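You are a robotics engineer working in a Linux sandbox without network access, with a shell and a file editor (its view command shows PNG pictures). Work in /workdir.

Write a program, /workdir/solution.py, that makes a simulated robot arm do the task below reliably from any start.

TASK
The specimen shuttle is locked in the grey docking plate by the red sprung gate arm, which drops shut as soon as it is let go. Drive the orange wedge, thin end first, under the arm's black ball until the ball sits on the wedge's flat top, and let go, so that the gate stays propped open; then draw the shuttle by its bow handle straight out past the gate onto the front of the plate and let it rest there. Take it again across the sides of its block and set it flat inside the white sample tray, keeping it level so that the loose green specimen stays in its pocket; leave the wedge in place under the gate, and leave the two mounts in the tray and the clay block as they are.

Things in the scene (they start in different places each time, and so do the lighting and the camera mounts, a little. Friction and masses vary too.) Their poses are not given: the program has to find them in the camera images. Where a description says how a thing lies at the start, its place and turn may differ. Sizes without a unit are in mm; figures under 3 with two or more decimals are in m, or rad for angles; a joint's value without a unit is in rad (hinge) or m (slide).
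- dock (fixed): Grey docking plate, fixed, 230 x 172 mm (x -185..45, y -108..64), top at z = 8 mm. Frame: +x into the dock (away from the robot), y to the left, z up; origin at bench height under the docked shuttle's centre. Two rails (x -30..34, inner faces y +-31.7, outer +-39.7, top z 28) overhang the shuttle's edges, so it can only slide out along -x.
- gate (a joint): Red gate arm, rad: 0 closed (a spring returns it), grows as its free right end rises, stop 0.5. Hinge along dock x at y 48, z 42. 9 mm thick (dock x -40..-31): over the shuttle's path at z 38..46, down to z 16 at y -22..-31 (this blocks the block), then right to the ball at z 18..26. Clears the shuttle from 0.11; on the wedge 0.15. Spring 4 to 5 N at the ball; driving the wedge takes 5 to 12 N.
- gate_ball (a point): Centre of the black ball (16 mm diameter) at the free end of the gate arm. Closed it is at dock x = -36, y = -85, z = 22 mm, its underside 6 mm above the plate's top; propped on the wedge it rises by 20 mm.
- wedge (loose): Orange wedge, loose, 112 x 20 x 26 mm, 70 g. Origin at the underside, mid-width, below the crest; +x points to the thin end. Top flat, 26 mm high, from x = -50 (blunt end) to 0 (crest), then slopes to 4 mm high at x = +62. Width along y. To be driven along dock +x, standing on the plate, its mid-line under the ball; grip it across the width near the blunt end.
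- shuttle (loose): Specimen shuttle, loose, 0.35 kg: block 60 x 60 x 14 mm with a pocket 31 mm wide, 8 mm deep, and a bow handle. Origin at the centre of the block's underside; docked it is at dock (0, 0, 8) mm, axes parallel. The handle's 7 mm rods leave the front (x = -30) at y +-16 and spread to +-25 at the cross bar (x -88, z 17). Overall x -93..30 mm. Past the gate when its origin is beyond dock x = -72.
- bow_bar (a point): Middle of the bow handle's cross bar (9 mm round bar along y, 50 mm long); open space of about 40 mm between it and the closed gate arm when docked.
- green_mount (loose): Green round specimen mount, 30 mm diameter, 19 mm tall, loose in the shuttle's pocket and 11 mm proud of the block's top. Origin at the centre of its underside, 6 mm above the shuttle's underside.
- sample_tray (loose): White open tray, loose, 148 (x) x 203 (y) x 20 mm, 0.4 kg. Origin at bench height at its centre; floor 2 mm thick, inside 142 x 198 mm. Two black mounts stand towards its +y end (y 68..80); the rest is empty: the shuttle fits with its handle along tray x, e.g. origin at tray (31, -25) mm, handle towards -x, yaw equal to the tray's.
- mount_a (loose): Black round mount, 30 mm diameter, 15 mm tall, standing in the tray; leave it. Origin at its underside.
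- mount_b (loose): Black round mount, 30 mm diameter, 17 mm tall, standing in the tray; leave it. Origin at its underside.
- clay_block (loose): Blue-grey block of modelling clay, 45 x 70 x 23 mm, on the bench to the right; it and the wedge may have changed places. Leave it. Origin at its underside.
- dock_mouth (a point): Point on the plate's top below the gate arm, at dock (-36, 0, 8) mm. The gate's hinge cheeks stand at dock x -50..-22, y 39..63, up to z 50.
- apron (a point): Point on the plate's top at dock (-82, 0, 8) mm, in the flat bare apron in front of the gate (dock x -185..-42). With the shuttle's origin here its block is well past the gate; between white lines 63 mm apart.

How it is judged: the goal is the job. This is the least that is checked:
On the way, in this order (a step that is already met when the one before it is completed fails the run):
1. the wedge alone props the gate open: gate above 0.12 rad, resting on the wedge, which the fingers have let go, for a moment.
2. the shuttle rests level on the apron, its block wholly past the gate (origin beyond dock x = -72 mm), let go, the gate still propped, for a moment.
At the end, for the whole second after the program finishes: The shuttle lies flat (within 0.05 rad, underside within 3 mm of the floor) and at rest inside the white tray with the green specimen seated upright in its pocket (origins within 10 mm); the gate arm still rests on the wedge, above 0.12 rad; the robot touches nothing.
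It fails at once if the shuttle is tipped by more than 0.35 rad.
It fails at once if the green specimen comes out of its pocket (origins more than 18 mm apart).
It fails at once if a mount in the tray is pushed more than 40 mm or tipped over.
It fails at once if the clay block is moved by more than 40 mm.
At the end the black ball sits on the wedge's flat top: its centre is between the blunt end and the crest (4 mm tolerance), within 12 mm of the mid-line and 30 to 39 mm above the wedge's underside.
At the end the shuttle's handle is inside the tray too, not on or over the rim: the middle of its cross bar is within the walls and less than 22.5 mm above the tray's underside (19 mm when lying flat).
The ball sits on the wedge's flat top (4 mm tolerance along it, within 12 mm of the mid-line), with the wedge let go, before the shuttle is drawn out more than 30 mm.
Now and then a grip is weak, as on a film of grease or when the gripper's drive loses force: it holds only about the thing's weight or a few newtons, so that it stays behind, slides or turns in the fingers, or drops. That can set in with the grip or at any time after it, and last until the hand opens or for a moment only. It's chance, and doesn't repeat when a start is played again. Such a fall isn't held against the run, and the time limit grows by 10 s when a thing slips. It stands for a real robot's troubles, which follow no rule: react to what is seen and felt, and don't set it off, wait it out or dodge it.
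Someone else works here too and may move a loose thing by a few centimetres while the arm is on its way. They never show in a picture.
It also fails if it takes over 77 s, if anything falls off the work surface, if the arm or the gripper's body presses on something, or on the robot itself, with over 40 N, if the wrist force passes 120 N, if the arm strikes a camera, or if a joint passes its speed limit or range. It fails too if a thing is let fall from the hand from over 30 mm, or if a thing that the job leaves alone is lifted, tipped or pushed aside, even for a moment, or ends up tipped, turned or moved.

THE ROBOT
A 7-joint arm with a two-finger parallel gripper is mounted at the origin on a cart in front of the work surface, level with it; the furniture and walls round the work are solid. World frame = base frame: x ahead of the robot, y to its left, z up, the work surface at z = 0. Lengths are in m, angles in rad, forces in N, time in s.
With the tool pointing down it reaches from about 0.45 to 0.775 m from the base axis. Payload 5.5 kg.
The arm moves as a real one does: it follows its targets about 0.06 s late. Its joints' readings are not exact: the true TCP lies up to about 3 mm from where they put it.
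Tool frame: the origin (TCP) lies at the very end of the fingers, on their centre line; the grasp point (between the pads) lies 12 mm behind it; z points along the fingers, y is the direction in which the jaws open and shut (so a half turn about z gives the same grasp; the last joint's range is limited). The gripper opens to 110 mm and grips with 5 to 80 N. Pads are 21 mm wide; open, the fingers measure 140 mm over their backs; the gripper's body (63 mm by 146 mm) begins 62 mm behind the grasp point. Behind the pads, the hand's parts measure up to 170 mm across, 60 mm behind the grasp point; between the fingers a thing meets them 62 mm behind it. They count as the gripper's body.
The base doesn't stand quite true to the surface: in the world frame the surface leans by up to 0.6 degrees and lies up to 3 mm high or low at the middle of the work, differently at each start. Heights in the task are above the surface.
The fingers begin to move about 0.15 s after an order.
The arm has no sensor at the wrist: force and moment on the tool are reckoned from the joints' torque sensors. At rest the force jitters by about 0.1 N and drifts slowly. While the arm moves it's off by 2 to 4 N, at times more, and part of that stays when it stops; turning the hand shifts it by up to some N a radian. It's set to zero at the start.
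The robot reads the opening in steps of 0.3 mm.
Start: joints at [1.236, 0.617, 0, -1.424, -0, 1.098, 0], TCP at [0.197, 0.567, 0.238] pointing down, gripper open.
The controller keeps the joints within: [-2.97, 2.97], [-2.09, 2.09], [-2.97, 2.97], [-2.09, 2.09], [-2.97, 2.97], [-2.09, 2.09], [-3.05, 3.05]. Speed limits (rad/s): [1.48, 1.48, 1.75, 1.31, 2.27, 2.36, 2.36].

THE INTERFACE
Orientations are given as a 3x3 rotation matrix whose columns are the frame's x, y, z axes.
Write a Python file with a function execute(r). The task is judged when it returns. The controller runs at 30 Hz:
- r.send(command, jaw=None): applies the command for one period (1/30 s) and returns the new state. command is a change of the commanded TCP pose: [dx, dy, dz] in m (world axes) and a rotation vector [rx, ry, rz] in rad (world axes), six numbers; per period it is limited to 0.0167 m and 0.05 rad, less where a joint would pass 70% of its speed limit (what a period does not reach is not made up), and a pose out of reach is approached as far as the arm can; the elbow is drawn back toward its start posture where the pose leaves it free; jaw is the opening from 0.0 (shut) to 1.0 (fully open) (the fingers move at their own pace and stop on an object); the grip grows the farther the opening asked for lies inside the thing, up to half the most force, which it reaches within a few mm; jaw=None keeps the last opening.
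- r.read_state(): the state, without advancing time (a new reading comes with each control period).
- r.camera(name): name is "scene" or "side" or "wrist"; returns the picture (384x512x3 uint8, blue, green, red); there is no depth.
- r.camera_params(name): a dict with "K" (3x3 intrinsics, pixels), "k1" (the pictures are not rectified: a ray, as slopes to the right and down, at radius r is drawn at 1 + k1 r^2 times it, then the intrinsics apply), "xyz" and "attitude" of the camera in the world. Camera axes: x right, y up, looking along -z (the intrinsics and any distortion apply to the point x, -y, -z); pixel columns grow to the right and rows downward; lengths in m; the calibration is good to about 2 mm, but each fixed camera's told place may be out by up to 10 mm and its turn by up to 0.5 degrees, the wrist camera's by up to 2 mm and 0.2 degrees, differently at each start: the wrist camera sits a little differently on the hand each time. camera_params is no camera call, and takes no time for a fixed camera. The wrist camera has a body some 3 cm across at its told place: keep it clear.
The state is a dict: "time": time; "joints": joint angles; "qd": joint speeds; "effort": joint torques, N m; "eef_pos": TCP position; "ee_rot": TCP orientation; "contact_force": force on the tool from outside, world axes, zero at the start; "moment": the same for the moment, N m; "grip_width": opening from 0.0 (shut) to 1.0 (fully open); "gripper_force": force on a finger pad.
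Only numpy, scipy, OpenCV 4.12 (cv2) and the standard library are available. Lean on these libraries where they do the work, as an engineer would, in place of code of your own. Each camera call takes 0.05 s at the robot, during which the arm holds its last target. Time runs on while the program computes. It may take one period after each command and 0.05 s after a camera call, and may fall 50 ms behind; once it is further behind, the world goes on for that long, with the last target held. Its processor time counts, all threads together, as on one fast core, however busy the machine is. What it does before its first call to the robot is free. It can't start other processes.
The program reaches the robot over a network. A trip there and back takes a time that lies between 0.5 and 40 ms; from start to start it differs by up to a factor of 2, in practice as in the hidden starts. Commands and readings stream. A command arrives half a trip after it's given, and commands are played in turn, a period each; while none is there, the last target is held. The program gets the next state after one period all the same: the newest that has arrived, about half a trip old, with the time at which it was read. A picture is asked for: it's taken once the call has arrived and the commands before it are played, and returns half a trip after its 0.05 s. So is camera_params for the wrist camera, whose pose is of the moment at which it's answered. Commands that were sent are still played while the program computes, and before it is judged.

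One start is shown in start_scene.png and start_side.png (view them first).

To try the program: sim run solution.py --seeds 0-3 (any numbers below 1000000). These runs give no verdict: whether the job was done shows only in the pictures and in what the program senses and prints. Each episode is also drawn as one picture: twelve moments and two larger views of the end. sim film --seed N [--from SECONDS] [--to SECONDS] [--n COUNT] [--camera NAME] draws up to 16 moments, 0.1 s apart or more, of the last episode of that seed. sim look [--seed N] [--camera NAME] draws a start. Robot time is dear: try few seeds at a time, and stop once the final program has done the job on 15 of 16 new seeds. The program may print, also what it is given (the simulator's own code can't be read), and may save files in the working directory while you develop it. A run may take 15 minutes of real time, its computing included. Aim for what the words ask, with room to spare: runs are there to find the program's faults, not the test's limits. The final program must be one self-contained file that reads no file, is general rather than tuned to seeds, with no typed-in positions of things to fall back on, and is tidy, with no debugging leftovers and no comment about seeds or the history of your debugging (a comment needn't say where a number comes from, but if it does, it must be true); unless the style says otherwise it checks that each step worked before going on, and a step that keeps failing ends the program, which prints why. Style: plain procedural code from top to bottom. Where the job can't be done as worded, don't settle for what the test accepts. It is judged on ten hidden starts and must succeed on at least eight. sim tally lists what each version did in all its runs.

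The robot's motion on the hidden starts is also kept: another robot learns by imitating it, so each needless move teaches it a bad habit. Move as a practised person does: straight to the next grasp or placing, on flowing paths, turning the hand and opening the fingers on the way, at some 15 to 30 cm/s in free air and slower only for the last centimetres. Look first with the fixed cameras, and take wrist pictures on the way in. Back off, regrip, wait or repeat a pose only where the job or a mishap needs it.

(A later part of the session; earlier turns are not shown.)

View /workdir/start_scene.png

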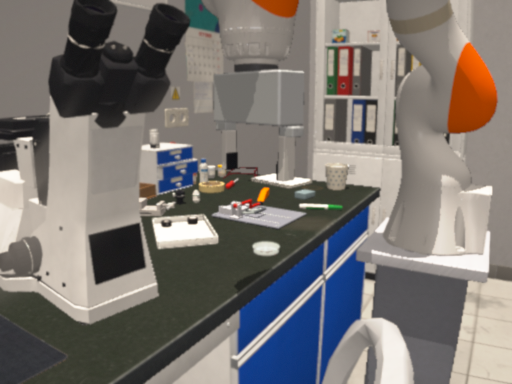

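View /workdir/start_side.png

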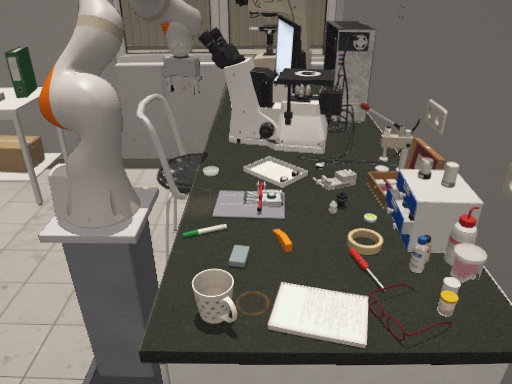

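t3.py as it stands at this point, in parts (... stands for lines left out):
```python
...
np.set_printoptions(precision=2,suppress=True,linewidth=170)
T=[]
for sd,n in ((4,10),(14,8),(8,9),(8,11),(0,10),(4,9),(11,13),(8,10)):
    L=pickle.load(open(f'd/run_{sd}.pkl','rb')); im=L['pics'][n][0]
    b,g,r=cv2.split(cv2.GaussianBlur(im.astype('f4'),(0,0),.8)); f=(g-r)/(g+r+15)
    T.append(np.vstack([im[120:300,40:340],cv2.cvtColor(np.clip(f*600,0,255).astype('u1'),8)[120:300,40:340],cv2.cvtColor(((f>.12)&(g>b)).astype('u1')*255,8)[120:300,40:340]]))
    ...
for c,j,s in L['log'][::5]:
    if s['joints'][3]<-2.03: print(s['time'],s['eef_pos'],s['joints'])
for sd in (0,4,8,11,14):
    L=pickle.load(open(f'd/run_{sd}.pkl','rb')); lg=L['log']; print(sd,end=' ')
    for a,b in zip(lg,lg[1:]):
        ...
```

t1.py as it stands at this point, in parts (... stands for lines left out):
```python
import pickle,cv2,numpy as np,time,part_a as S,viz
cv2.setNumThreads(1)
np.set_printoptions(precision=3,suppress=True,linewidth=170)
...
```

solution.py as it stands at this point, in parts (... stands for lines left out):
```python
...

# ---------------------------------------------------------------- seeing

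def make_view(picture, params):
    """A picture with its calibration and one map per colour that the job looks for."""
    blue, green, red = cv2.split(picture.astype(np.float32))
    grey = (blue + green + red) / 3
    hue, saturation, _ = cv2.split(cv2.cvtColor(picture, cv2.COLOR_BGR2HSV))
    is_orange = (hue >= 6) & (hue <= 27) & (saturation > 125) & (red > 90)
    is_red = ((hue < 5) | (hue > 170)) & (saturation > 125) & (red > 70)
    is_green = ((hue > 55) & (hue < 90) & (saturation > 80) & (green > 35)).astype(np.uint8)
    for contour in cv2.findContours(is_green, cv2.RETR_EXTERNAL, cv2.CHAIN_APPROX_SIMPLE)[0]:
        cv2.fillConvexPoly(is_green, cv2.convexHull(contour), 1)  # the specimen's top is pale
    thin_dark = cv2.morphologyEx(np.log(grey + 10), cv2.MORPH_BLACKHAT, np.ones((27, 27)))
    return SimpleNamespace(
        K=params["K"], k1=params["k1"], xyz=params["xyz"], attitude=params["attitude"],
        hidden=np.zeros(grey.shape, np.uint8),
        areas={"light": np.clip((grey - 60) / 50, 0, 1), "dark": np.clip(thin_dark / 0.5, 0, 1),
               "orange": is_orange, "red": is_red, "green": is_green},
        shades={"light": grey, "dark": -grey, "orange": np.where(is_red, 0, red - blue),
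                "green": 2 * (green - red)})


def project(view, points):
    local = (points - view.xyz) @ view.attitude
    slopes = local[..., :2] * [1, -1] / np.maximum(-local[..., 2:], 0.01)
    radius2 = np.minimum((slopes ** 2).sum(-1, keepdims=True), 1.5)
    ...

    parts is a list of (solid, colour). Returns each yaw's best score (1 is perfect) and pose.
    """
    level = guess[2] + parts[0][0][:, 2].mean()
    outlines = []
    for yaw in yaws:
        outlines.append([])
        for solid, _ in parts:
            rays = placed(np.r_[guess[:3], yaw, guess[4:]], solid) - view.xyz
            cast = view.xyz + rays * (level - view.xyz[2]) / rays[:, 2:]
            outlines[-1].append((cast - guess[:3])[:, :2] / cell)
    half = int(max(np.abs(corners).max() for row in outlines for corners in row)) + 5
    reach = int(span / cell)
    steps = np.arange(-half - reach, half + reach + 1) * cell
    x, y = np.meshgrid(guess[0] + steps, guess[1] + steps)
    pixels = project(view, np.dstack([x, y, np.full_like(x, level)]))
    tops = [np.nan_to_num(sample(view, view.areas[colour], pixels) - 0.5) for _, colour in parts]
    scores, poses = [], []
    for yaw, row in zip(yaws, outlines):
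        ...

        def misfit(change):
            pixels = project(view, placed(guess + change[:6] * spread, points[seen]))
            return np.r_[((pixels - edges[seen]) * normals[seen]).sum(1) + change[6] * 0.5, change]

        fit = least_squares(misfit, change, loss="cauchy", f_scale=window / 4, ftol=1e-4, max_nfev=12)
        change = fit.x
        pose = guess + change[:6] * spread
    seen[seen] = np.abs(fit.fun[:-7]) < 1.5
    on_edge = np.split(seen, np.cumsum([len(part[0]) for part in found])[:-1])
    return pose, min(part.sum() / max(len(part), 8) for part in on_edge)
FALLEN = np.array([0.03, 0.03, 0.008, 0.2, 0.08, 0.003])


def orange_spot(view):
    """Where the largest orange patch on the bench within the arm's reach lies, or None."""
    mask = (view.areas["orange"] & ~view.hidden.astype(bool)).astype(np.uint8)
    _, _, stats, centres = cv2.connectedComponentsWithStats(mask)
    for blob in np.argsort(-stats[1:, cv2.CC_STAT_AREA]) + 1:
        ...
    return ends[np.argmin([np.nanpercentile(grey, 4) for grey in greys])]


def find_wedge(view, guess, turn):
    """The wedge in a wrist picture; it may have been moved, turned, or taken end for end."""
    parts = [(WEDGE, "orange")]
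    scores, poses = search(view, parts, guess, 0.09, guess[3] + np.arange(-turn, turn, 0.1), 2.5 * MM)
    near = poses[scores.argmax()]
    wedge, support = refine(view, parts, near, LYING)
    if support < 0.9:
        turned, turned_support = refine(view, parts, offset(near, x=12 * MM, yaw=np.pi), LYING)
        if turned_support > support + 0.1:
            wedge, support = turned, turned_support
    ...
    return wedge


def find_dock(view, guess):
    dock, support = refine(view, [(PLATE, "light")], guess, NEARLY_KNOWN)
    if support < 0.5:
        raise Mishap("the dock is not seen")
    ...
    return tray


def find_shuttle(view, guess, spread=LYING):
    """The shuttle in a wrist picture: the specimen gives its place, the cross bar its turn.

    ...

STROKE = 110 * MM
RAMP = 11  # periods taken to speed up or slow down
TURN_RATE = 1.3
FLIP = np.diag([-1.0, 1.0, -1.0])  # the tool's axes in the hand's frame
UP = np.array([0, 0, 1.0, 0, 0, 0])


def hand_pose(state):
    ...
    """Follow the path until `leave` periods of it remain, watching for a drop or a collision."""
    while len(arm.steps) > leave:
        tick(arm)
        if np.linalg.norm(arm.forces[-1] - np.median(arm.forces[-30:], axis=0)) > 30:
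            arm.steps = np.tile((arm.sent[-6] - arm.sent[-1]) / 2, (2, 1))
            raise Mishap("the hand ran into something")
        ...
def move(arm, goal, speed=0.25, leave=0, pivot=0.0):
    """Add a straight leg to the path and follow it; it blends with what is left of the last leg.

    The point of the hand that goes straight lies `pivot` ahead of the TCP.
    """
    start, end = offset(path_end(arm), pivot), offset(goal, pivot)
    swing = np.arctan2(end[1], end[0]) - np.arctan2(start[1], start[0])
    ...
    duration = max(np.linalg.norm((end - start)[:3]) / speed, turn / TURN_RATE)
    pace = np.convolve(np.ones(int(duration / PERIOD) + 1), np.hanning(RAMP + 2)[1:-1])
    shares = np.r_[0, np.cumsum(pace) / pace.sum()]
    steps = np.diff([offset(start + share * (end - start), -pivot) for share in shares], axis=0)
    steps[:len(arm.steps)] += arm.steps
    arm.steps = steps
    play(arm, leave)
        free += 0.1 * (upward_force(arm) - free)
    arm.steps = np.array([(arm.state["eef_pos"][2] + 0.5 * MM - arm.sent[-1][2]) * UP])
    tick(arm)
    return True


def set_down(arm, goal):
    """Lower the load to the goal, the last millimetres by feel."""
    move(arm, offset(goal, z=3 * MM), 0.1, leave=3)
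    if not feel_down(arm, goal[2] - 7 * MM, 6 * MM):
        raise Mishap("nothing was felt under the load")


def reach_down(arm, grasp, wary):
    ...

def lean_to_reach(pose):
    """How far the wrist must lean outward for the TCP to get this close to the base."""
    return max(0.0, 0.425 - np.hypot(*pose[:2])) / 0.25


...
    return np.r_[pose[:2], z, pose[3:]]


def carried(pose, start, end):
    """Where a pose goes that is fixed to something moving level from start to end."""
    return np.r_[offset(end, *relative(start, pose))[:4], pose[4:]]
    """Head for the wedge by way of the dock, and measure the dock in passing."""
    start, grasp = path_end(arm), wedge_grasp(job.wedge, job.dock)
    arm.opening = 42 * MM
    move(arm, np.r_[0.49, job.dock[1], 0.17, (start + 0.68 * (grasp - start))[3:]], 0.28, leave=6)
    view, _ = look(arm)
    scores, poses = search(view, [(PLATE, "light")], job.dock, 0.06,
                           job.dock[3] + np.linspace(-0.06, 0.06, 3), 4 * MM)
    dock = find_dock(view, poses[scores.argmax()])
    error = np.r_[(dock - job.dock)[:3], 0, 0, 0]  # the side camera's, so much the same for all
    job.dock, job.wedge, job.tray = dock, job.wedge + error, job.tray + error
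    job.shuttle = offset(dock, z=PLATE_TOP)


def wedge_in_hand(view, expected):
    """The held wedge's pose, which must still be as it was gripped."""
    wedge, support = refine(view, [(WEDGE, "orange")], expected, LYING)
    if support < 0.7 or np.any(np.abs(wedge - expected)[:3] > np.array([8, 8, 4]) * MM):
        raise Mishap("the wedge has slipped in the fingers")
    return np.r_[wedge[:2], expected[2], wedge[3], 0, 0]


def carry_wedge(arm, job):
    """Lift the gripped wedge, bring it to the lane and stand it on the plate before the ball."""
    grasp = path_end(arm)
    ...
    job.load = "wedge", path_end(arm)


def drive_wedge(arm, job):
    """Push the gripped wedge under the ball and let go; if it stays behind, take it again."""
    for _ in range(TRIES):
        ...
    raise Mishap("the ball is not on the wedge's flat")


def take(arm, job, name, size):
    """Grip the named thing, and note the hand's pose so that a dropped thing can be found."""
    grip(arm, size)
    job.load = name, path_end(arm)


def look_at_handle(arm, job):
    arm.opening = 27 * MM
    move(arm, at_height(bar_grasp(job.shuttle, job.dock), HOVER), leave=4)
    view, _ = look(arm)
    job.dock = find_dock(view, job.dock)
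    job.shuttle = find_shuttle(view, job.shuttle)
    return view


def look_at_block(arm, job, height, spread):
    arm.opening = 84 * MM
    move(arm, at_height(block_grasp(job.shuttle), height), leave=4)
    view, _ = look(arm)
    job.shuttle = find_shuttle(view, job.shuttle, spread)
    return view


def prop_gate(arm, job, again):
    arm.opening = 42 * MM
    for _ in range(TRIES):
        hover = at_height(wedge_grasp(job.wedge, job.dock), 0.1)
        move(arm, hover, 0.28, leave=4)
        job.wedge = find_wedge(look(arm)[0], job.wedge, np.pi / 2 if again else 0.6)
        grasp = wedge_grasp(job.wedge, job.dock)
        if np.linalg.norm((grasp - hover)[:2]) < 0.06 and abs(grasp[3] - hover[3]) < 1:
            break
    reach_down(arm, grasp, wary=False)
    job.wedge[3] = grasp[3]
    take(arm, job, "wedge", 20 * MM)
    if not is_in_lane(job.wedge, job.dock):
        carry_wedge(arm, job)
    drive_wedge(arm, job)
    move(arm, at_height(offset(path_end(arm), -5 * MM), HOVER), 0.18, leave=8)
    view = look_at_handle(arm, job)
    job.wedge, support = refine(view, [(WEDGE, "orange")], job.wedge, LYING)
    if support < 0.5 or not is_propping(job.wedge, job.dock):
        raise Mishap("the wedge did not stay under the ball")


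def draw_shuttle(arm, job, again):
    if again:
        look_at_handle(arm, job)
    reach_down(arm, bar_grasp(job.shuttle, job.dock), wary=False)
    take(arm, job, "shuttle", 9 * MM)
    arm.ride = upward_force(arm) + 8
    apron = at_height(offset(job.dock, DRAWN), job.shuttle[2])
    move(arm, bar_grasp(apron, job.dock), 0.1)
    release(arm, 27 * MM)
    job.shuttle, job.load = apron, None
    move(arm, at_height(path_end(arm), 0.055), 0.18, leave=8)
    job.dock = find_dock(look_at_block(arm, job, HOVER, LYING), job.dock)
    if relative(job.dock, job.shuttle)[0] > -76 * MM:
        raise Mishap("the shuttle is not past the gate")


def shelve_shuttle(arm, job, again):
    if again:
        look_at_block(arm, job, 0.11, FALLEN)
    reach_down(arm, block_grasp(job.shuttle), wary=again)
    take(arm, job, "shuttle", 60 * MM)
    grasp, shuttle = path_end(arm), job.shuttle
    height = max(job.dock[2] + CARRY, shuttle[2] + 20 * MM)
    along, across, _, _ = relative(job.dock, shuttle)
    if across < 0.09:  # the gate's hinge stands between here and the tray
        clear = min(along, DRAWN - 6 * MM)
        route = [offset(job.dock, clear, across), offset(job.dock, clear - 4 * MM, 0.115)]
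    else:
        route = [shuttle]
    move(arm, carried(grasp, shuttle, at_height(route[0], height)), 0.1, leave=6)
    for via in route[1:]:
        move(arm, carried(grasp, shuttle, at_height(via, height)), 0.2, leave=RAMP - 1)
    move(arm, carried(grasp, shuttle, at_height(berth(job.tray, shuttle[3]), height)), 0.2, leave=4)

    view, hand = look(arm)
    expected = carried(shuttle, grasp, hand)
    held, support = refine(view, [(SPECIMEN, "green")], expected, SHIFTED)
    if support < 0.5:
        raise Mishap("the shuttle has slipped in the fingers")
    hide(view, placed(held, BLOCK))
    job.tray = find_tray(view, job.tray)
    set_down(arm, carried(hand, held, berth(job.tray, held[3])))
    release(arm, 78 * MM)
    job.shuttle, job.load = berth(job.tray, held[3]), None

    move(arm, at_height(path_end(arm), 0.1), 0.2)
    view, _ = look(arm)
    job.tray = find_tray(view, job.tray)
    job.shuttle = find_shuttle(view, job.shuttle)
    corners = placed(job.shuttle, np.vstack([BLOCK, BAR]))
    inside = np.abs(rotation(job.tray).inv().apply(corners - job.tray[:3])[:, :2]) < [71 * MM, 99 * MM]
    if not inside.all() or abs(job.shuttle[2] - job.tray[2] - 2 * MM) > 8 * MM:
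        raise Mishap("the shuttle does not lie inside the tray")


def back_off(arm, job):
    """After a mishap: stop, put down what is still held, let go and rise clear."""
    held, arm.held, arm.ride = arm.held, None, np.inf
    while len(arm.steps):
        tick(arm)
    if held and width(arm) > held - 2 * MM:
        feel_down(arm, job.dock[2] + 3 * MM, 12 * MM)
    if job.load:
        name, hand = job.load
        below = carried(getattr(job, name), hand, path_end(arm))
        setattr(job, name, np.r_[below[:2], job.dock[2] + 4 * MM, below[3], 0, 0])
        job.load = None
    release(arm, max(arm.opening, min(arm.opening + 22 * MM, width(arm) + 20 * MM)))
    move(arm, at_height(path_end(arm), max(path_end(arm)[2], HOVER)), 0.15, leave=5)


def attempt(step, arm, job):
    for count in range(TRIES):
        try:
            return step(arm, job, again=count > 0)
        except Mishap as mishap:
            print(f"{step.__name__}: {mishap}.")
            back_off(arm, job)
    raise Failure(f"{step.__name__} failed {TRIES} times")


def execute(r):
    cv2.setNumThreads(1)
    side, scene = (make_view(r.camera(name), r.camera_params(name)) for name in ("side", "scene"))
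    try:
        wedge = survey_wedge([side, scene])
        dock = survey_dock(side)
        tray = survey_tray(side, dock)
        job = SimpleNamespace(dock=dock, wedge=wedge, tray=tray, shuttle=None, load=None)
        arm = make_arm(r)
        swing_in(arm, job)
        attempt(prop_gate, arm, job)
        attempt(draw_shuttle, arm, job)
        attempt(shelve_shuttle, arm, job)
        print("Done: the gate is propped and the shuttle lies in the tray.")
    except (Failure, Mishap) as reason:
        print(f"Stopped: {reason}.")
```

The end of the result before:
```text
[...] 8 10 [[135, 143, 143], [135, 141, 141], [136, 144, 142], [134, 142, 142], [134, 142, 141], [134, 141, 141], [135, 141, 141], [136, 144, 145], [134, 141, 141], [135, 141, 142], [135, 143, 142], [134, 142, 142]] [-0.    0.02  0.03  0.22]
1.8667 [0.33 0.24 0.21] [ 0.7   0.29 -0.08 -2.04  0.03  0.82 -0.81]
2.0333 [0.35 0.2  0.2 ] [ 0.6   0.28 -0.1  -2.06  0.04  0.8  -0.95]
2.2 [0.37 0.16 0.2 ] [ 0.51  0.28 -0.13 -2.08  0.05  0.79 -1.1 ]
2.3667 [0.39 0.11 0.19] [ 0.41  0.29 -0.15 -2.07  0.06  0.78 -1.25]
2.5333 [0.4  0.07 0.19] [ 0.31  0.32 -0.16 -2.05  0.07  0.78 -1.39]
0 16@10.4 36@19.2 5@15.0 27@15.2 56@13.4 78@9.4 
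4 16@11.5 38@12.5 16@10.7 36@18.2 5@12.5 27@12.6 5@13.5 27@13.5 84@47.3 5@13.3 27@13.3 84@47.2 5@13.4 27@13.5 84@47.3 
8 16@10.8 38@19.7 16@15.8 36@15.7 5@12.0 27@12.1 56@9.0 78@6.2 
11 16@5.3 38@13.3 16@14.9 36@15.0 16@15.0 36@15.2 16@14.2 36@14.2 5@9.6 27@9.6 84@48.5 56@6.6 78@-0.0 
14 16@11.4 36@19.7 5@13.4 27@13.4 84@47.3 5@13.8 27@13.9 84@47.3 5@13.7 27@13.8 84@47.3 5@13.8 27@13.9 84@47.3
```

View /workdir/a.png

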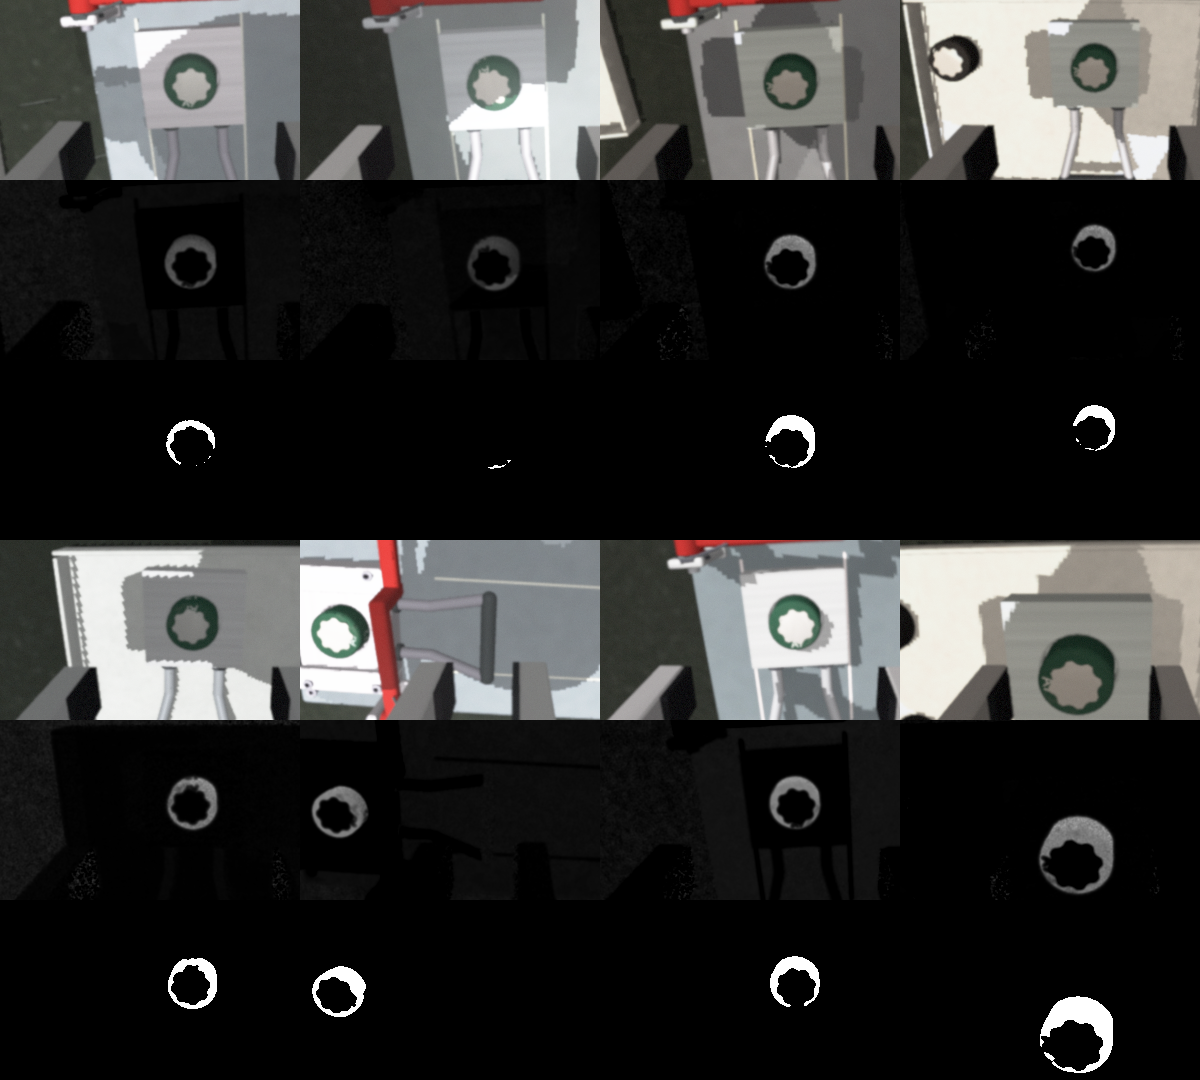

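```bash
cd /workdir; python3 - <<'E'
s=open('solution.py').read()
def rep(a,b):
    global s
    assert s.count(a)==1,(s.count(a),a); s=s.replace(a,b)
def between(a,b,new):
    global s
    i=s.index(a); j=s.index(b,i); s=s[:i]+new+s[j:]
between('def make_view','def project','''def make_view(picture, params):
    """A picture with its calibration and, for each colour that the job looks for, two maps.

    `areas` (0 to 1) say where a colour is; `shades` fall sharply at a thing's outline.
    """
    blue, green, red = cv2.split(picture.astype(np.float32))
    grey = (blue + green + red) / 3
    is_red = (red - green > 40) & (green - blue < 0.15 * (red - blue))
    orange = np.where(is_red, 0, red - blue)
    greenness = cv2.GaussianBlur(green - red, (0, 0), 1)
    green_disc = cv2.morphologyEx(greenness, cv2.MORPH_CLOSE, np.ones((45, 45)))  # fills its pale top
    thin_dark = cv2.morphologyEx(np.log(grey + 10), cv2.MORPH_BLACKHAT, np.ones((27, 27)))
    areas = {"light": (grey - 60) / 50, "dark": thin_dark / 0.5, "green": green_disc / 20,
             "orange": (orange - 65) / 40, "red": is_red}
    return SimpleNamespace(
        K=params["K"], k1=params["k1"], xyz=params["xyz"], attitude=params["attitude"],
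        hidden=np.zeros(grey.shape, np.uint8),
        areas={colour: np.clip(area, 0, 1) for colour, area in areas.items()},
        shades={"light": grey, "dark": -grey, "orange": orange, "green": 3 * (green - red) - grey / 2})


''')
rep('np.nan_to_num(sample(view, view.areas[colour], pixels) - 0.5)','np.nan_to_num(sample(view, view.areas[colour], pixels), nan=0.3)')
rep('''(view.areas["orange"] & ~view.hidden.astype(bool)).astype(np.uint8)''','''(view.areas["orange"] > 0.7).astype(np.uint8)''')
rep('''            return np.r_[((pixels - edges[seen]) * normals[seen]).sum(1) + change[6] * 0.5, change]

        fit = least_squares(misfit, change, loss="cauchy", f_scale=window / 4, ftol=1e-4, max_nfev=12)
''','''            gaps = ((pixels - edges[seen]) * normals[seen]).sum(1) + 0.5 * change[6]
            return np.r_[np.arcsinh(gaps * 4 / window), change]  # far edges count for little

        fit = least_squares(misfit, change, method="lm", ftol=1e-4, max_nfev=80)
''')
rep("np.abs(fit.fun[:-7]) < 1.5","np.abs(np.sinh(fit.fun[:-7])) * window / 4 < 1.5")
between("LYING = ","\n\ndef orange_spot",'''SHIFTED = np.array([0.02, 0.02, 1e-5, 1e-5, 1e-5, 1e-5])
TURNED = np.array([0.02, 0.02, 1e-5, 0.2, 1e-5, 1e-5])
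LYING = np.array([0.02, 0.02, 0.005, 0.2, 0.003, 0.003])
FALLEN = np.array([0.02, 0.02, 0.008, 0.2, 0.08, 0.003])
''')
s=s.replace("FAR_AWAY","TURNED")
rep('''def find_dock(view, guess):
    dock, support = refine(view, [(PLATE, "light")], guess, NEARLY_KNOWN)''','''def find_dock(view, guess, spread):
    dock, support = refine(view, [(PLATE, "light")], guess, spread, (20, 8, 3))''')
rep("def find_shuttle(view, guess, spread=LYING)","def find_shuttle(view, guess, spread)")
rep("def find_wedge(view, guess, turn)","def find_wedge(view, guess, turn, spread)")
rep("refine(view, parts, near, LYING)","refine(view, parts, near, spread)")
rep("yaw=np.pi), LYING)","yaw=np.pi), spread)")
rep('''    steps = np.diff([offset(start + share * (end - start), -pivot) for share in shares], axis=0)
''','''    poses = np.array([offset(start + share * (end - start), -pivot) for share in shares])
    wrists = poses[:, :2] + Rotation.from_euler("ZYX", poses[:, 3:]).apply([0, 0, HAND_LENGTH])[:, :2]
    radii = np.linalg.norm(wrists, axis=1, keepdims=True)
    poses[:, :2] += wrists * np.maximum(min(INNER_REACH, *radii[[0, -1], 0]) / radii - 1, 0)
    steps = np.diff(poses, axis=0)
''')
rep('''    The point of the hand that goes straight lies `pivot` ahead of the TCP.
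''','''    The point of the hand that goes straight lies `pivot` ahead of the TCP. The leg bends only
    where it would bring the wrist too close to the base.
''')
rep("TURN_RATE = 1.3\n","TURN_RATE = 1.3\nHAND_LENGTH = 0.284  # from the wrist joint to the TCP\nINNER_REACH = 0.425  # the wrist this far from the base axis keeps the elbow within its range\n")
rep("max(0.0, 0.425 - np.hypot(*pose[:2])) / 0.25","1.1 * max(0.0, INNER_REACH - np.hypot(*pose[:2])) / HAND_LENGTH")
rep('''    tick(arm)
    return True


def set_down(arm, goal):
    """Lower the load to the goal, the last millimetres by feel."""
    move(arm, offset(goal, z=3 * MM), 0.1, leave=3)
    if not feel_down(arm, goal[2] - 7 * MM, 6 * MM):
''','''    for _ in range(3):
        tick(arm)
    return True


def set_down(arm, goal, wary):
    """Lower the load to the goal, the last millimetres by feel; more of them if wary."""
    margin = (12 if wary else 3) * MM
    move(arm, offset(goal, z=margin), 0.1, leave=3)
    if not feel_down(arm, goal[2] - margin - 4 * MM, 5.5 * MM):
''')
rep("axis=0)) > 30:","axis=0)) > 35:")
s=s.replace("12 * MM)\n        return","9 * MM)\n        return").replace("job.dock[2] + 3 * MM, 12 * MM)","job.dock[2] + 3 * MM, 9 * MM)")
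rep("0.28, leave=6)","0.28, leave=4)")
rep("dock = find_dock(view, poses[scores.argmax()])","dock = find_dock(view, poses[scores.argmax()], TURNED)")
rep("support < 0.7 or np.any(np.abs(wedge - expected)[:3] > np.array([8, 8, 4]) * MM)","support < 0.7 or np.abs(wedge - expected)[:3].max() > 8 * MM")
between("def carry_wedge","def drive_wedge",'''def carry_wedge(arm, job, wary):
    """Lift the gripped wedge, bring it to the lane and stand it on the plate before the ball."""
    grasp = path_end(arm)
    along, across, _, _ = relative(job.dock, job.wedge)
    on_plate = along > PLATE[:, 0].min() and across > PLATE[:, 1].min()
    job.dock[2] = job.wedge[2] - on_plate * PLATE_TOP
    move(arm, offset(grasp, z=CARRY), 0.15, leave=4)
    check_wedge_in_hand(arm, job)
    entry = wedge_in_lane(job.dock, BALL_ENTRY)
    move(arm, hand_to_bring(job, at_height(entry, job.dock[2] + CARRY)), 0.2, leave=4, pivot=48 * MM)
    view = check_wedge_in_hand(arm, job)
    hide(view, placed(job.wedge, WEDGE))
    job.dock = find_dock(view, job.dock, SHIFTED)
    set_down(arm, hand_to_bring(job, wedge_in_lane(job.dock, BALL_ENTRY)), wary)


''')
open('solution.py','w').write(s)
E
sed -n '/^def swing_in/,$p' solution.py > /dev/null
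python3 - <<'E'
s=open('/workdir/solution.py').read()
i=s.index("def wedge_in_hand")
s=s[:i]+'''def take(arm, job, name, size):
    """Grip the named thing and note where it lies in the hand."""
    grip(arm, size)
    job.load, job.in_hand = name, relative(level(path_end(arm)), getattr(job, name))


def load_pose(job, hand):
    return offset(level(hand), *job.in_hand)


def hand_to_bring(arm, job, goal):
    """The hand's pose that brings its load to the goal."""
    hand = path_end(arm)
    return np.r_[offset(goal, *relative(load_pose(job, hand), hand))[:4], hand[4:]]


def check_wedge_in_hand(arm, job):
    """See that the wedge is still as it was gripped; returns the view with the wedge left out."""
    view, hand = look(arm)
    expected = load_pose(job, hand)
    wedge, support = refine(view, [(WEDGE, "orange")], expected, LYING)
    if support < 0.7 or np.abs(wedge - expected)[:3].max() > 8 * MM:
        raise Mishap("the wedge has slipped in the fingers")
    job.in_hand = relative(hand, at_height(wedge, expected[2]))
    hide(view, placed(wedge, WEDGE))
    return view


def carry_wedge(arm, job, wary):
    """Lift the gripped wedge, bring it to the lane and stand it on the plate before the ball."""
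    along, across, _, _ = relative(job.dock, job.wedge)
    on_plate = along > PLATE[:, 0].min() and across > PLATE[:, 1].min()
    job.dock[2] = job.wedge[2] - on_plate * PLATE_TOP
    move(arm, offset(path_end(arm), z=CARRY), 0.15, leave=4)
    check_wedge_in_hand(arm, job)
    entry = at_height(wedge_in_lane(job.dock, BALL_ENTRY), job.dock[2] + CARRY)
    move(arm, hand_to_bring(arm, job, entry), 0.2, leave=4, pivot=48 * MM)
    job.dock = find_dock(check_wedge_in_hand(arm, job), job.dock, TURNED * [1, 1, 1, 0.01, 1, 1])
    set_down(arm, hand_to_bring(arm, job, wedge_in_lane(job.dock, BALL_ENTRY)), wary)


def drive_wedge(arm, job):
    """Push the gripped wedge under the ball and let go; if it stays behind, take it again."""
    for _ in range(TRIES):
        seated = at_height(wedge_in_lane(job.dock, BALL_SEAT), load_pose(job, path_end(arm))[2])
        overreach = max(0.0, -job.in_hand[0] - WEDGE_GRIP - 2 * MM)  # keeps the fingers off the ball
        arm.ride = np.median(arm.forces[-30:], axis=0)[2] + 8
        move(arm, hand_to_bring(arm, job, offset(seated, -overreach)), 0.08)
        job.wedge, job.load = seated, None
        release(arm, 36 * MM)
        job.wedge = find_wedge(look(arm)[0], offset(seated, -0.02), 0.2, TURNED)
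        if is_propping(job.wedge, job.dock):
            return
        if not is_in_lane(job.wedge, job.dock):
            break
        print("The wedge stayed behind; taking it again.")
        move(arm, at_height(wedge_grasp(job.wedge, job.dock), path_end(arm)[2]), 0.15, leave=2)
        take(arm, job, "wedge", 20 * MM)
    raise Mishap("the ball is not on the wedge's flat")


def look_at_handle(arm, job):
    arm.opening = 27 * MM
    move(arm, at_height(bar_grasp(job.shuttle, job.dock), HOVER), leave=4)
    view, _ = look(arm)
    job.dock = level(find_dock(view, job.dock, LYING))
    job.shuttle = find_shuttle(view, at_height(job.shuttle, job.dock[2] + PLATE_TOP), TURNED)
    return view


def look_at_block(arm, job, height, spread):
    arm.opening = 84 * MM
    move(arm, at_height(block_grasp(job.shuttle), height), leave=4)
    view, _ = look(arm)
    job.shuttle = find_shuttle(view, job.shuttle, spread)
    return view


def prop_gate(arm, job, again):
    """Fetch the wedge and drive it under the ball; the hand ends above the shuttle's handle."""
    arm.opening = 42 * MM
    for _ in range(TRIES):  # a wedge far from where it was expected gets a closer look
        hover = at_height(wedge_grasp(job.wedge, job.dock), 0.1)
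        move(arm, hover, 0.28, leave=4)
        job.wedge = level(find_wedge(look(arm)[0], job.wedge, np.pi / 2 if again else 0.6, LYING))
        grasp = wedge_grasp(job.wedge, job.dock)
        if np.linalg.norm((grasp - hover)[:2]) < 0.06 and abs(grasp[3] - hover[3]) < 1:
            break
    reach_down(arm, grasp, wary=False)
    job.wedge[3] = grasp[3]  # the jaws square it up
    take(arm, job, "wedge", 20 * MM)
    if not is_in_lane(job.wedge, job.dock):
        carry_wedge(arm, job, wary=again)
    drive_wedge(arm, job)
    move(arm, at_height(offset(path_end(arm), -5 * MM), HOVER), 0.18, leave=8)
    view = look_at_handle(arm, job)
    job.wedge = find_wedge(view, at_height(job.wedge, job.dock[2] + PLATE_TOP), 0.2, TURNED)
    if not is_propping(job.wedge, job.dock):
        raise Mishap("the wedge did not stay under the ball")


def draw_shuttle(arm, job, again):
    """Draw the shuttle onto the apron and let go; the hand ends above its block."""
    if again:
        look_at_handle(arm, job)
    reach_down(arm, bar_grasp(job.shuttle, job.dock), wary=False)
    take(arm, job, "shuttle", 9 * MM)
    arm.ride = upward_force(arm) + 8
    apron = offset(job.dock, DRAWN, z=PLATE_TOP)
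    move(arm, bar_grasp(apron, job.dock), 0.1)
    job.shuttle, job.load = apron, None
    release(arm, 27 * MM)
    move(arm, at_height(path_end(arm), 0.055), 0.18, leave=8)
    job.dock = find_dock(look_at_block(arm, job, HOVER, TURNED), job.dock, SHIFTED)
    if relative(job.dock, job.shuttle)[0] > -76 * MM:
        raise Mishap("the shuttle is not past the gate")


def carry_shuttle(arm, job):
    """Lift the gripped shuttle and carry it, level and low, to above its berth in the tray."""
    height = max(job.dock[2] + CARRY, job.shuttle[2] + 20 * MM)
    along, across, _, _ = relative(job.dock, job.shuttle)
    if across < 0.09:  # the gate's hinge stands between here and the tray
        clear = min(along, DRAWN - 6 * MM)
        lifted = at_height(offset(job.dock, clear, across), height)
        move(arm, hand_to_bring(arm, job, lifted), 0.1, leave=6)
        move(arm, hand_to_bring(arm, job, offset(lifted, -4 * MM, 0.115 - across)), 0.2, leave=RAMP - 1)
    else:
        move(arm, hand_to_bring(arm, job, at_height(job.shuttle, height)), 0.1, leave=6)
    move(arm, hand_to_bring(arm, job, at_height(berth(job.tray, job.shuttle[3]), height)), 0.2, leave=4)


def shelve_shuttle(arm, job, again):
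    """Take the shuttle by its block, set it in the tray, rise and see that it lies inside."""
    if again:
        look_at_block(arm, job, 0.11, FALLEN)
    job.shuttle = level(job.shuttle)
    reach_down(arm, block_grasp(job.shuttle), wary=again)
    take(arm, job, "shuttle", 60 * MM)
    carry_shuttle(arm, job)

    view, hand = look(arm)
    held, support = refine(view, [(SPECIMEN, "green")], load_pose(job, hand), SHIFTED)
    slipped = support < 0.7 or np.linalg.norm((held - load_pose(job, hand))[:2]) > 4 * MM
    hide(view, placed(held, BLOCK))
    job.tray = level(find_tray(view, job.tray))
    if not slipped:
        job.in_hand = relative(hand, held)
    goal = berth(job.tray, held[3])
    set_down(arm, hand_to_bring(arm, job, goal), wary=again or slipped)
    job.shuttle, job.load = goal, None
    release(arm, 78 * MM)

    move(arm, at_height(path_end(arm), 0.1), 0.2)
    view, _ = look(arm)
    job.tray = level(find_tray(view, job.tray))
    job.shuttle = find_shuttle(view, at_height(goal, job.tray[2] + 2 * MM), TURNED)
    corners = placed(np.r_[relative(job.tray, job.shuttle), 0, 0], np.vstack([BLOCK, BAR]))
    if np.any(np.abs(corners[:, :2]) > np.array([70, 98]) * MM):
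        raise Mishap("the shuttle does not lie inside the tray")


def back_off(arm, job):
    """After a mishap: stop, put down what is still held, let go and rise clear."""
    held, arm.held, arm.ride = arm.held, None, np.inf
    for _ in range(len(arm.steps) + 3):
        tick(arm)
    if held and width(arm) > held - 2 * MM:
        feel_down(arm, job.dock[2] + 3 * MM, 9 * MM)
    if job.load:
        setattr(job, job.load, at_height(load_pose(job, path_end(arm)), job.dock[2] + 4 * MM))
        job.load = None
    if arm.opening < width(arm) or held:
        release(arm, width(arm) + 20 * MM)
    move(arm, at_height(path_end(arm), max(path_end(arm)[2], HOVER)), 0.15, leave=5)


'''+s[s.index("def attempt"):]
i=s.index("def carried"); j=s.index("# ----",i)
s=s[:i]+'''def level(pose):
    return np.r_[pose[:4], 0, 0]


'''+s[j:]
s=s.replace("    level = guess[2] + parts","    height = guess[2] + parts").replace("(level - view.xyz[2])","(height - view.xyz[2])").replace("np.full_like(x, level)","np.full_like(x, height)")
s=s.replace("shuttle=None, load=None)","shuttle=None, load=None, in_hand=None)")
s=s.replace("relative(level(path_end(arm)), getattr","relative(path_end(arm), getattr")
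s=s.replace("guess[3] + np.arange(-turn, turn, 0.1), 2.5 * MM)","guess[3] + np.arange(-turn, turn + 0.01, 0.1), 2.5 * MM)")
open('/workdir/solution.py','w').write(s)
E
sed -i 's/import pickle,cv2,numpy as np,time,part_a as S,viz/import pickle,cv2,numpy as np,time,solution as S,viz/; /^D=pickle/,$d' t1.py; python3 t1.py
cat > t4.py <<'E'
# replay the finders on stored pictures with perturbed guesses
import sys,pickle,cv2,numpy as np,solution as S,time
cv2.setNumThreads(1)
np.set_printoptions(precision=1,suppress=True,linewidth=200)
rng=np.random.default_rng(0)
for sd in sys.argv[1:]:
    L=pickle.load(open(f'd/run_{sd}.pkl','rb')); done=set()
    for m,hid,parts,g,pose,sup in L['fits'][2:][::-1]:
        n=parts[0][1]
        if n=='light': n='dock' if parts[0][0][0,0]<-.1 else 'tray'
        if (m,n) in done: continue
        done.add((m,n)); t=time.time(); v=S.make_view(*L['pics'][m][:2]); v.hidden=hid; tv=time.time()-t; out=[]
        if sup<.5: pose=[f[4] for f in L['fits'] if f[0]<m and f[2][0][1]==parts[0][1] and f[5]>.7][-1]
        for k in range(6):
            a={'dock':.006,'orange':.04,'tray':.04,'green':.03}[n]; b={'dock':.02,'orange':.4,'tray':.3,'green':0}[n]
            gg=pose+np.r_[rng.uniform(-a,a,2),0 if n=='green' else rng.uniform(-.004,.004),rng.uniform(-b,b),0,0]
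            if n=='orange' and k==5: gg=S.offset(gg,.012,yaw=np.pi)
            t=time.time()
            try:
                p={'dock':lambda:S.find_dock(v,gg,S.LYING),'orange':lambda:S.find_wedge(v,gg,.6,S.LYING),'tray':lambda:S.find_tray(v,gg),'green':lambda:S.find_shuttle(v,gg,S.TURNED)}[n]()
                out.append(S.relative(pose,p)*[1e3,1e3,1e3,57.3])
            except S.Mishap: out.append([999]*4)
        out=np.array(out); print(sd,m,n,'med',np.median(out,0),'dev',np.abs(out-np.median(out,0)).max(1),'%.0f+%.0fms'%(tv*1e3,(time.time()-t)*1e3))
E
python3 t4.py 0 4 8 14 11
```

```text
0 [ 0.559 -0.212  5.969] [ 0.663 -0.053 -0.116] [0.611 0.215 2.791] [0.096 0.018 0.016]
1 [ 0.528 -0.251  4.817] [ 0.66  -0.039  0.097] [0.598 0.256 0.274] [0.092 0.016 0.016]
2 [ 0.671 -0.195  0.314] [ 0.679  0.042 -0.087] [0.576 0.279 6.237] [0.085 0.015 0.015]
3 [ 0.489 -0.247  2.618] [0.632 0.005 0.031] [0.517 0.322 5.289] [0.086 0.016 0.015]
4 [ 0.426 -0.379  4.189] [ 0.662 -0.012 -0.096] [0.519 0.25  2.942] [0.085 0.016 0.015]
5 [ 0.512 -0.2    5.864] [ 0.603  0.061 -0.041] [0.515 0.249 1.521] [0.085 0.015 0.015]
6 [ 0.513 -0.202  2.409] [ 0.652 -0.006 -0.026] [0.539 0.307 0.76 ] [0.084 0.015 0.015]
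7 [ 0.526 -0.283  2.304] [ 0.629  0.06  -0.053] [0.513 0.34  0.659] [0.085 0.015 0.018]
8 [ 0.49  -0.191  4.084] [0.558 0.047 0.072] [0.492 0.248 0.128] [0.084 0.015 0.014]
9 [ 0.631 -0.248  5.131] [0.59  0.032 0.073] [0.607 0.238 1.484] [0.084 0.015 0.015]
10 [ 0.513 -0.285  4.503] [ 0.651  0.01  -0.089] [0.537 0.278 0.455] [0.085 0.017 0.015]
11 [ 0.422 -0.298  2.827] [ 0.694 -0.112 -0.098] [0.55  0.245 3.069] [0.086 0.016 0.015]
12 [ 0.54  -0.199  2.618] [ 0.649  0.052 -0.06 ] [0.588 0.329 5.647] [0.086 0.015 0.014]
13 [ 0.607 -0.243  6.074] [ 0.586  0.056 -0.062] [0.598 0.325 2.809] [0.086 0.015 0.015]
14 [ 0.371 -0.322  1.78 ] [ 0.607 -0.14   0.105] [0.584 0.207 0.983] [0.087 0.016 0.015]
15 [ 0.429 -0.165  4.294] [ 0.633  0.095 -0.11 ] [0.476 0.374 0.014] [0.085 0.015 0.015]
0 10 green med [ 0. -0. -0. -0.] dev [0. 0. 0. 0. 0. 0.] 8+65ms
0 10 tray med [0.1 0.1 0.  0.1] dev [0.1 0.  0.  0.1 0.  0.2] 5+18ms
0 9 tray med [0.  0.  0.1 0. ] dev [0.  0.1 0.  0.  0.  0.5] 3+24ms
0 9 green med [ 0. -0.  0. -0.] dev [0. 0. 0. 0. 0. 0.] 3+65ms
0 8 dock med [ 0.1 -0.   2.  -0. ] dev [0.  0.  0.  0.  0.  0.1] 3+7ms
0 8 green med [ 0.  0. -0.  0.] dev [0. 0. 0. 0. 0. 0.] 3+65ms
0 7 orange med [ 0.   0.  -0.1 -0. ] dev [0.1 0.1 0.1 0.  0.  0. ] 3+22ms
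0 7 green med [-0.  -0.1  0.   0. ] dev [0. 0. 0. 0. 0. 0.] 3+55ms
0 7 dock med [ 0.  -0.2  2.8 -0. ] dev [0.  0.1 0.1 0.  0.  0. ] 3+8ms
0 6 orange med [-0.   0.  -0.1 -0. ] dev [0.  0.  0.  0.  0.  3.6] 3+24ms
0 5 dock med [-1.4 -0.  -0.2  0. ] dev [3.4 3.2 0.2 1.8 3.2 0.2] 3+6ms
0 5 orange med [-0.  0. -0. -0.] dev [0. 0. 0. 0. 0. 4.] 3+25ms
0 4 orange med [-0.  0. -0. -0.] dev [0.  0.  0.  0.  0.  1.3] 3+23ms
0 3 orange med [ 0.  -0.   0.1  0. ] dev [  0.    0.    0.    0.1   0.  179.8] 3+13ms
0 2 dock med [ 0.  -0.1  1.5 -0. ] dev [0.2 0.2 0.4 0.2 0.4 0.2] 3+7ms
4 16 green med [-0.4 -2.5  0.   0. ] dev [0. 0. 0. 0. 0. 0.] 6+62ms
4 15 green med [-0.  -0.2  0.  -0.2] dev [0. 0. 0. 0. 0. 0.] 4+58ms
4 15 dock med [-0.  0. -0.  0.] dev [0.  0.  0.1 0.1 0.  0. ] 5+7ms
4 14 green med [-0.3 -2.3 -0.   0. ] dev [0. 0. 0. 0. 0. 0.] 3+61ms
4 13 green med [-0.  -0.2  0.  -0.2] dev [0. 0. 0. 0. 0. 0.] 3+56ms
4 13 dock med [ 0.   0.  -0.1  0. ] dev [0.  0.1 0.1 0.  0.  0. ] 3+6ms
4 12 green med [-0.6 -2.3  0.   0. ] dev [0. 0. 0. 0. 0. 0.] 3+62ms
4 11 green med [-0.  -0.2  0.   0.1] dev [0.1 0.1 0.1 0.1 0.1 0.1] 3+55ms
4 11 dock med [ 0.   0.  -0.1  0. ] dev [0.  0.  0.2 0.1 0.1 0.1] 3+6ms
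4 10 green med [-89.3  -1.4   0.    0. ] dev [0. 0. 0. 0. 0. 0.] 3+63ms
4 9 orange med [ 0.  -0.  -0.1  0. ] dev [0.  0.  0.  0.  0.  0.8] 3+22ms
4 9 green med [-0.  -0.2  0.   0. ] dev [0. 0. 0. 0. 0. 0.] 3+58ms
4 9 dock med [ 0.   0.  -0.1  0. ] dev [0.  0.1 0.  0.  0.  0. ] 3+9ms
4 8 orange med [-0.   0.  -0.2 -0. ] dev [0.  0.  0.  0.  0.  5.4] 3+25ms
4 7 dock med [ 0.2 -0.   0.3 -0. ] dev [1.6 1.6 2.2 2.1 2.2 2.4] 3+6ms
4 7 orange med [-0.   0.  -0.1 -0.1] dev [0. 0. 0. 0. 0. 1.] 3+28ms
4 6 orange med [-0.   0.  -0.1 -0.1] dev [0. 0. 0. 0. 0. 0.] 3+30ms
4 5 orange med [-0.  0. -0. -0.] dev [0. 0. 0. 0. 0. 0.] 3+21ms
4 4 orange med [-0. -0. -0.  0.] dev [0. 0. 0. 0. 0. 2.] 3+24ms
4 3 orange med [0.  0.  0.1 0. ] dev [  0.    0.1   0.1   0.    0.1 179.3] 3+16ms
4 2 dock med [-0.1 -0.5  2.8 -0.1] dev [0.4 0.1 1.4 0.1 0.1 0.1] 3+8ms
8 11 green med [ 0.1 -0.1 -0.  -0. ] dev [0. 0. 0. 0. 0. 0.] 4+66ms
8 11 tray med [-0.8  0.3 -1.9  0. ] dev [0.1 0.  0.  0.  0.  0.1] 3+18ms
8 10 tray med [0.1 0.1 0.6 0. ] dev [3.  0.1 2.7 0.1 1.8 1.2] 3+19ms
8 10 green med [ 0. -0. -0. -0.] dev [0. 0. 0. 0. 0. 0.] 3+68ms
8 9 dock med [-0.  0. -0.  0.] dev [0. 0. 0. 0. 0. 0.] 3+7ms
8 9 green med [ 0.1 -0.   0.   0. ] dev [0. 0. 0. 0. 0. 0.] 3+68ms
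8 8 orange med [ 0.1 -0.  -0.3 -0. ] dev [0.1 0.9 0.1 0.6 0.6 0.9] 3+21ms
8 8 green med [-0.  -0.  -0.  -0.3] dev [0. 0. 0. 0. 0. 0.] 3+59ms
8 8 dock med [ 0. -0. -0.  0.] dev [0.  0.1 0.  0.  0.  0. ] 3+7ms
8 7 orange med [ 0.8 -0.1  0.9 -0. ] dev [0.1 0.3 0.2 0.9 0.2 3.1] 3+26ms
8 6 orange med [-0.   0.  -0.1 -0. ] dev [0.  0.  0.1 0.  0.  0. ] 3+24ms
8 5 dock med [-0.1 -0.  -0.2 -0. ] dev [0.4 2.6 2.8 1.8 0.3 0.3] 3+6ms
8 5 orange med [ 0.2 -0.1  0.6 -0. ] dev [  0.3   0.3   0.4   0.9   0.7 176.3] 3+25ms
8 4 orange med [ 0.1  0.   0.1 -0.1] dev [0.  0.  0.  0.3 0.  1.5] 3+28ms
8 3 orange med [-0.   0.  -0.1 -0. ] dev [0.  0.1 0.  0.  0.  0.1] 3+22ms
8 2 dock med [ 0.  0. -0.  0.] dev [0.1 0.1 0.1 0.1 0.1 0.1] 3+9ms
14 14 green med [-0.5 -3.5  0.   0. ] dev [0. 0. 0. 0. 0. 0.] 4+65ms
14 13 green med [-0.  -0.   0.  -0.1] dev [0. 0. 0. 0. 0. 0.] 3+59ms
14 13 dock med [0.  0.  0.1 0. ] dev [0.2 0.  0.  0.  0.  0. ] 3+7ms
14 12 green med [-0.5 -3.3  0.   0. ] dev [0. 0. 0. 0. 0. 0.] 4+69ms
14 11 green med [-0.  -0.   0.  -0.1] dev [0. 0. 0. 0. 0. 0.] 4+61ms
14 11 dock med [0. 0. 0. 0.] dev [0.1 0.  0.1 0.  0.  0.1] 3+6ms
14 10 green med [-0.3 -2.  -0.   0. ] dev [0. 0. 0. 0. 0. 0.] 4+68ms
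14 9 green med [-0.  -0.   0.  -0.1] dev [0. 0. 0. 0. 0. 0.] 4+63ms
14 9 dock med [ 0.   0.  -0.1  0. ] dev [0.  0.1 0.  0.  0.  0. ] 4+8ms
14 8 green med [-90.2  -3.9  -0.    0. ] dev [0. 0. 0. 0. 0. 0.] 4+75ms
14 7 orange med [ 0.  -0.  -0.1 -0. ] dev [0.  0.  0.  0.1 0.  0.1] 4+26ms
14 7 green med [-0. -0.  0.  0.] dev [0. 0. 0. 0. 0. 0.] 3+61ms
14 7 dock med [-0.  0. -0.  0.] dev [0. 0. 0. 0. 0. 0.] 4+8ms
14 6 orange med [-0.   0.  -0.1 -0. ] dev [0. 0. 0. 0. 0. 3.] 4+28ms
14 5 dock med [-0.1 -0.  -0.2  0. ] dev [1.8 3.4 1.8 4.3 2.3 4.2] 4+8ms
14 5 orange med [-0.   0.  -0.1 -0. ] dev [0. 0. 0. 0. 0. 0.] 4+29ms
14 4 orange med [-0.   0.  -0.1 -0. ] dev [0. 0. 0. 0. 0. 0.] 4+31ms
14 3 orange med [-0.  0.  0. -0.] dev [0.1 0.1 0.1 0.1 0.1 1.1] 4+28ms
14 2 dock med [-0.   0.1  0.3  0. ] dev [0.1 0.1 0.  0.  0.1 0.1] 4+10ms
11 15 green med [ 0.1 -0.   0.  -0. ] dev [0. 0. 0. 0. 0. 0.] 4+64ms
11 15 tray med [ 0.1 -0.  -0.4  0. ] dev [0. 0. 0. 0. 0. 0.] 4+19ms
11 14 tray med [-0. -0.  0.  0.] dev [0. 0. 0. 0. 0. 0.] 4+19ms
11 14 green med [ 0. -0. -0. -0.] dev [0. 0. 0. 0. 0. 0.] 4+70ms
11 13 dock med [-0.1  0.   0.   0. ] dev [0.1 0.  0.1 0.1 0.1 0. ] 4+8ms
11 13 green med [ 0.1 -0.1 -0.   0. ] dev [0. 0. 0. 0. 0. 0.] 4+71ms
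11 12 orange med [-0.1 -0.   0.3  0. ] dev [  0.    0.    0.    0.    0.  179.2] 4+28ms
11 12 green med [-0. -0. -0.  0.] dev [0. 0. 0. 0. 0. 0.] 4+61ms
11 12 dock med [-0.   0.1 -0.2  0. ] dev [0. 0. 0. 0. 0. 0.] 4+9ms
11 11 orange med [-0.  -0.  -0.1  0. ] dev [0.  0.  0.  0.  0.  2.5] 4+29ms
11 10 orange med [-0. -0. -0.  0.] dev [0.1 0.  0.  0.  0.  0. ] 4+26ms
11 9 dock med [ 0.3  2.4 -5.5 -0.2] dev [0.  0.  0.  3.8 0.  0.1] 4+11ms
11 8 orange med [-0.  -0.  -0.1  0. ] dev [  0.    0.    0.    0.    0.  177.3] 4+29ms
11 7 orange med [  5.2  -1.1 -11.7   0.2] dev [  0.2   0.3 178.    0.5   0.5 178. ] 4+24ms
11 6 orange med [-0.   0.  -0.1 -0. ] dev [0.  0.1 0.  0.  0.  0. ] 4+27ms
11 5 dock med [-0.   0.  -0.2  0. ] dev [0.  0.  0.2 0.  0.1 0. ] 4+8ms
11 5 orange med [ 0.  0.  0. -0.] dev [0. 0. 0. 0. 0. 0.] 4+30ms
11 4 orange med [ 0.  -0.   0.1  0. ] dev [0.  0.  0.  0.  0.  1.6] 4+25ms
11 3 orange med [ 0.  -0.   0.3  0. ] dev [0.1 0.  0.1 0.  0.1 0.1] 3+24ms
11 2 dock med [ 0.2  0.1 -0.5  0. ] dev [0.  0.2 0.5 0.5 0.  0.1] 3+7ms
```

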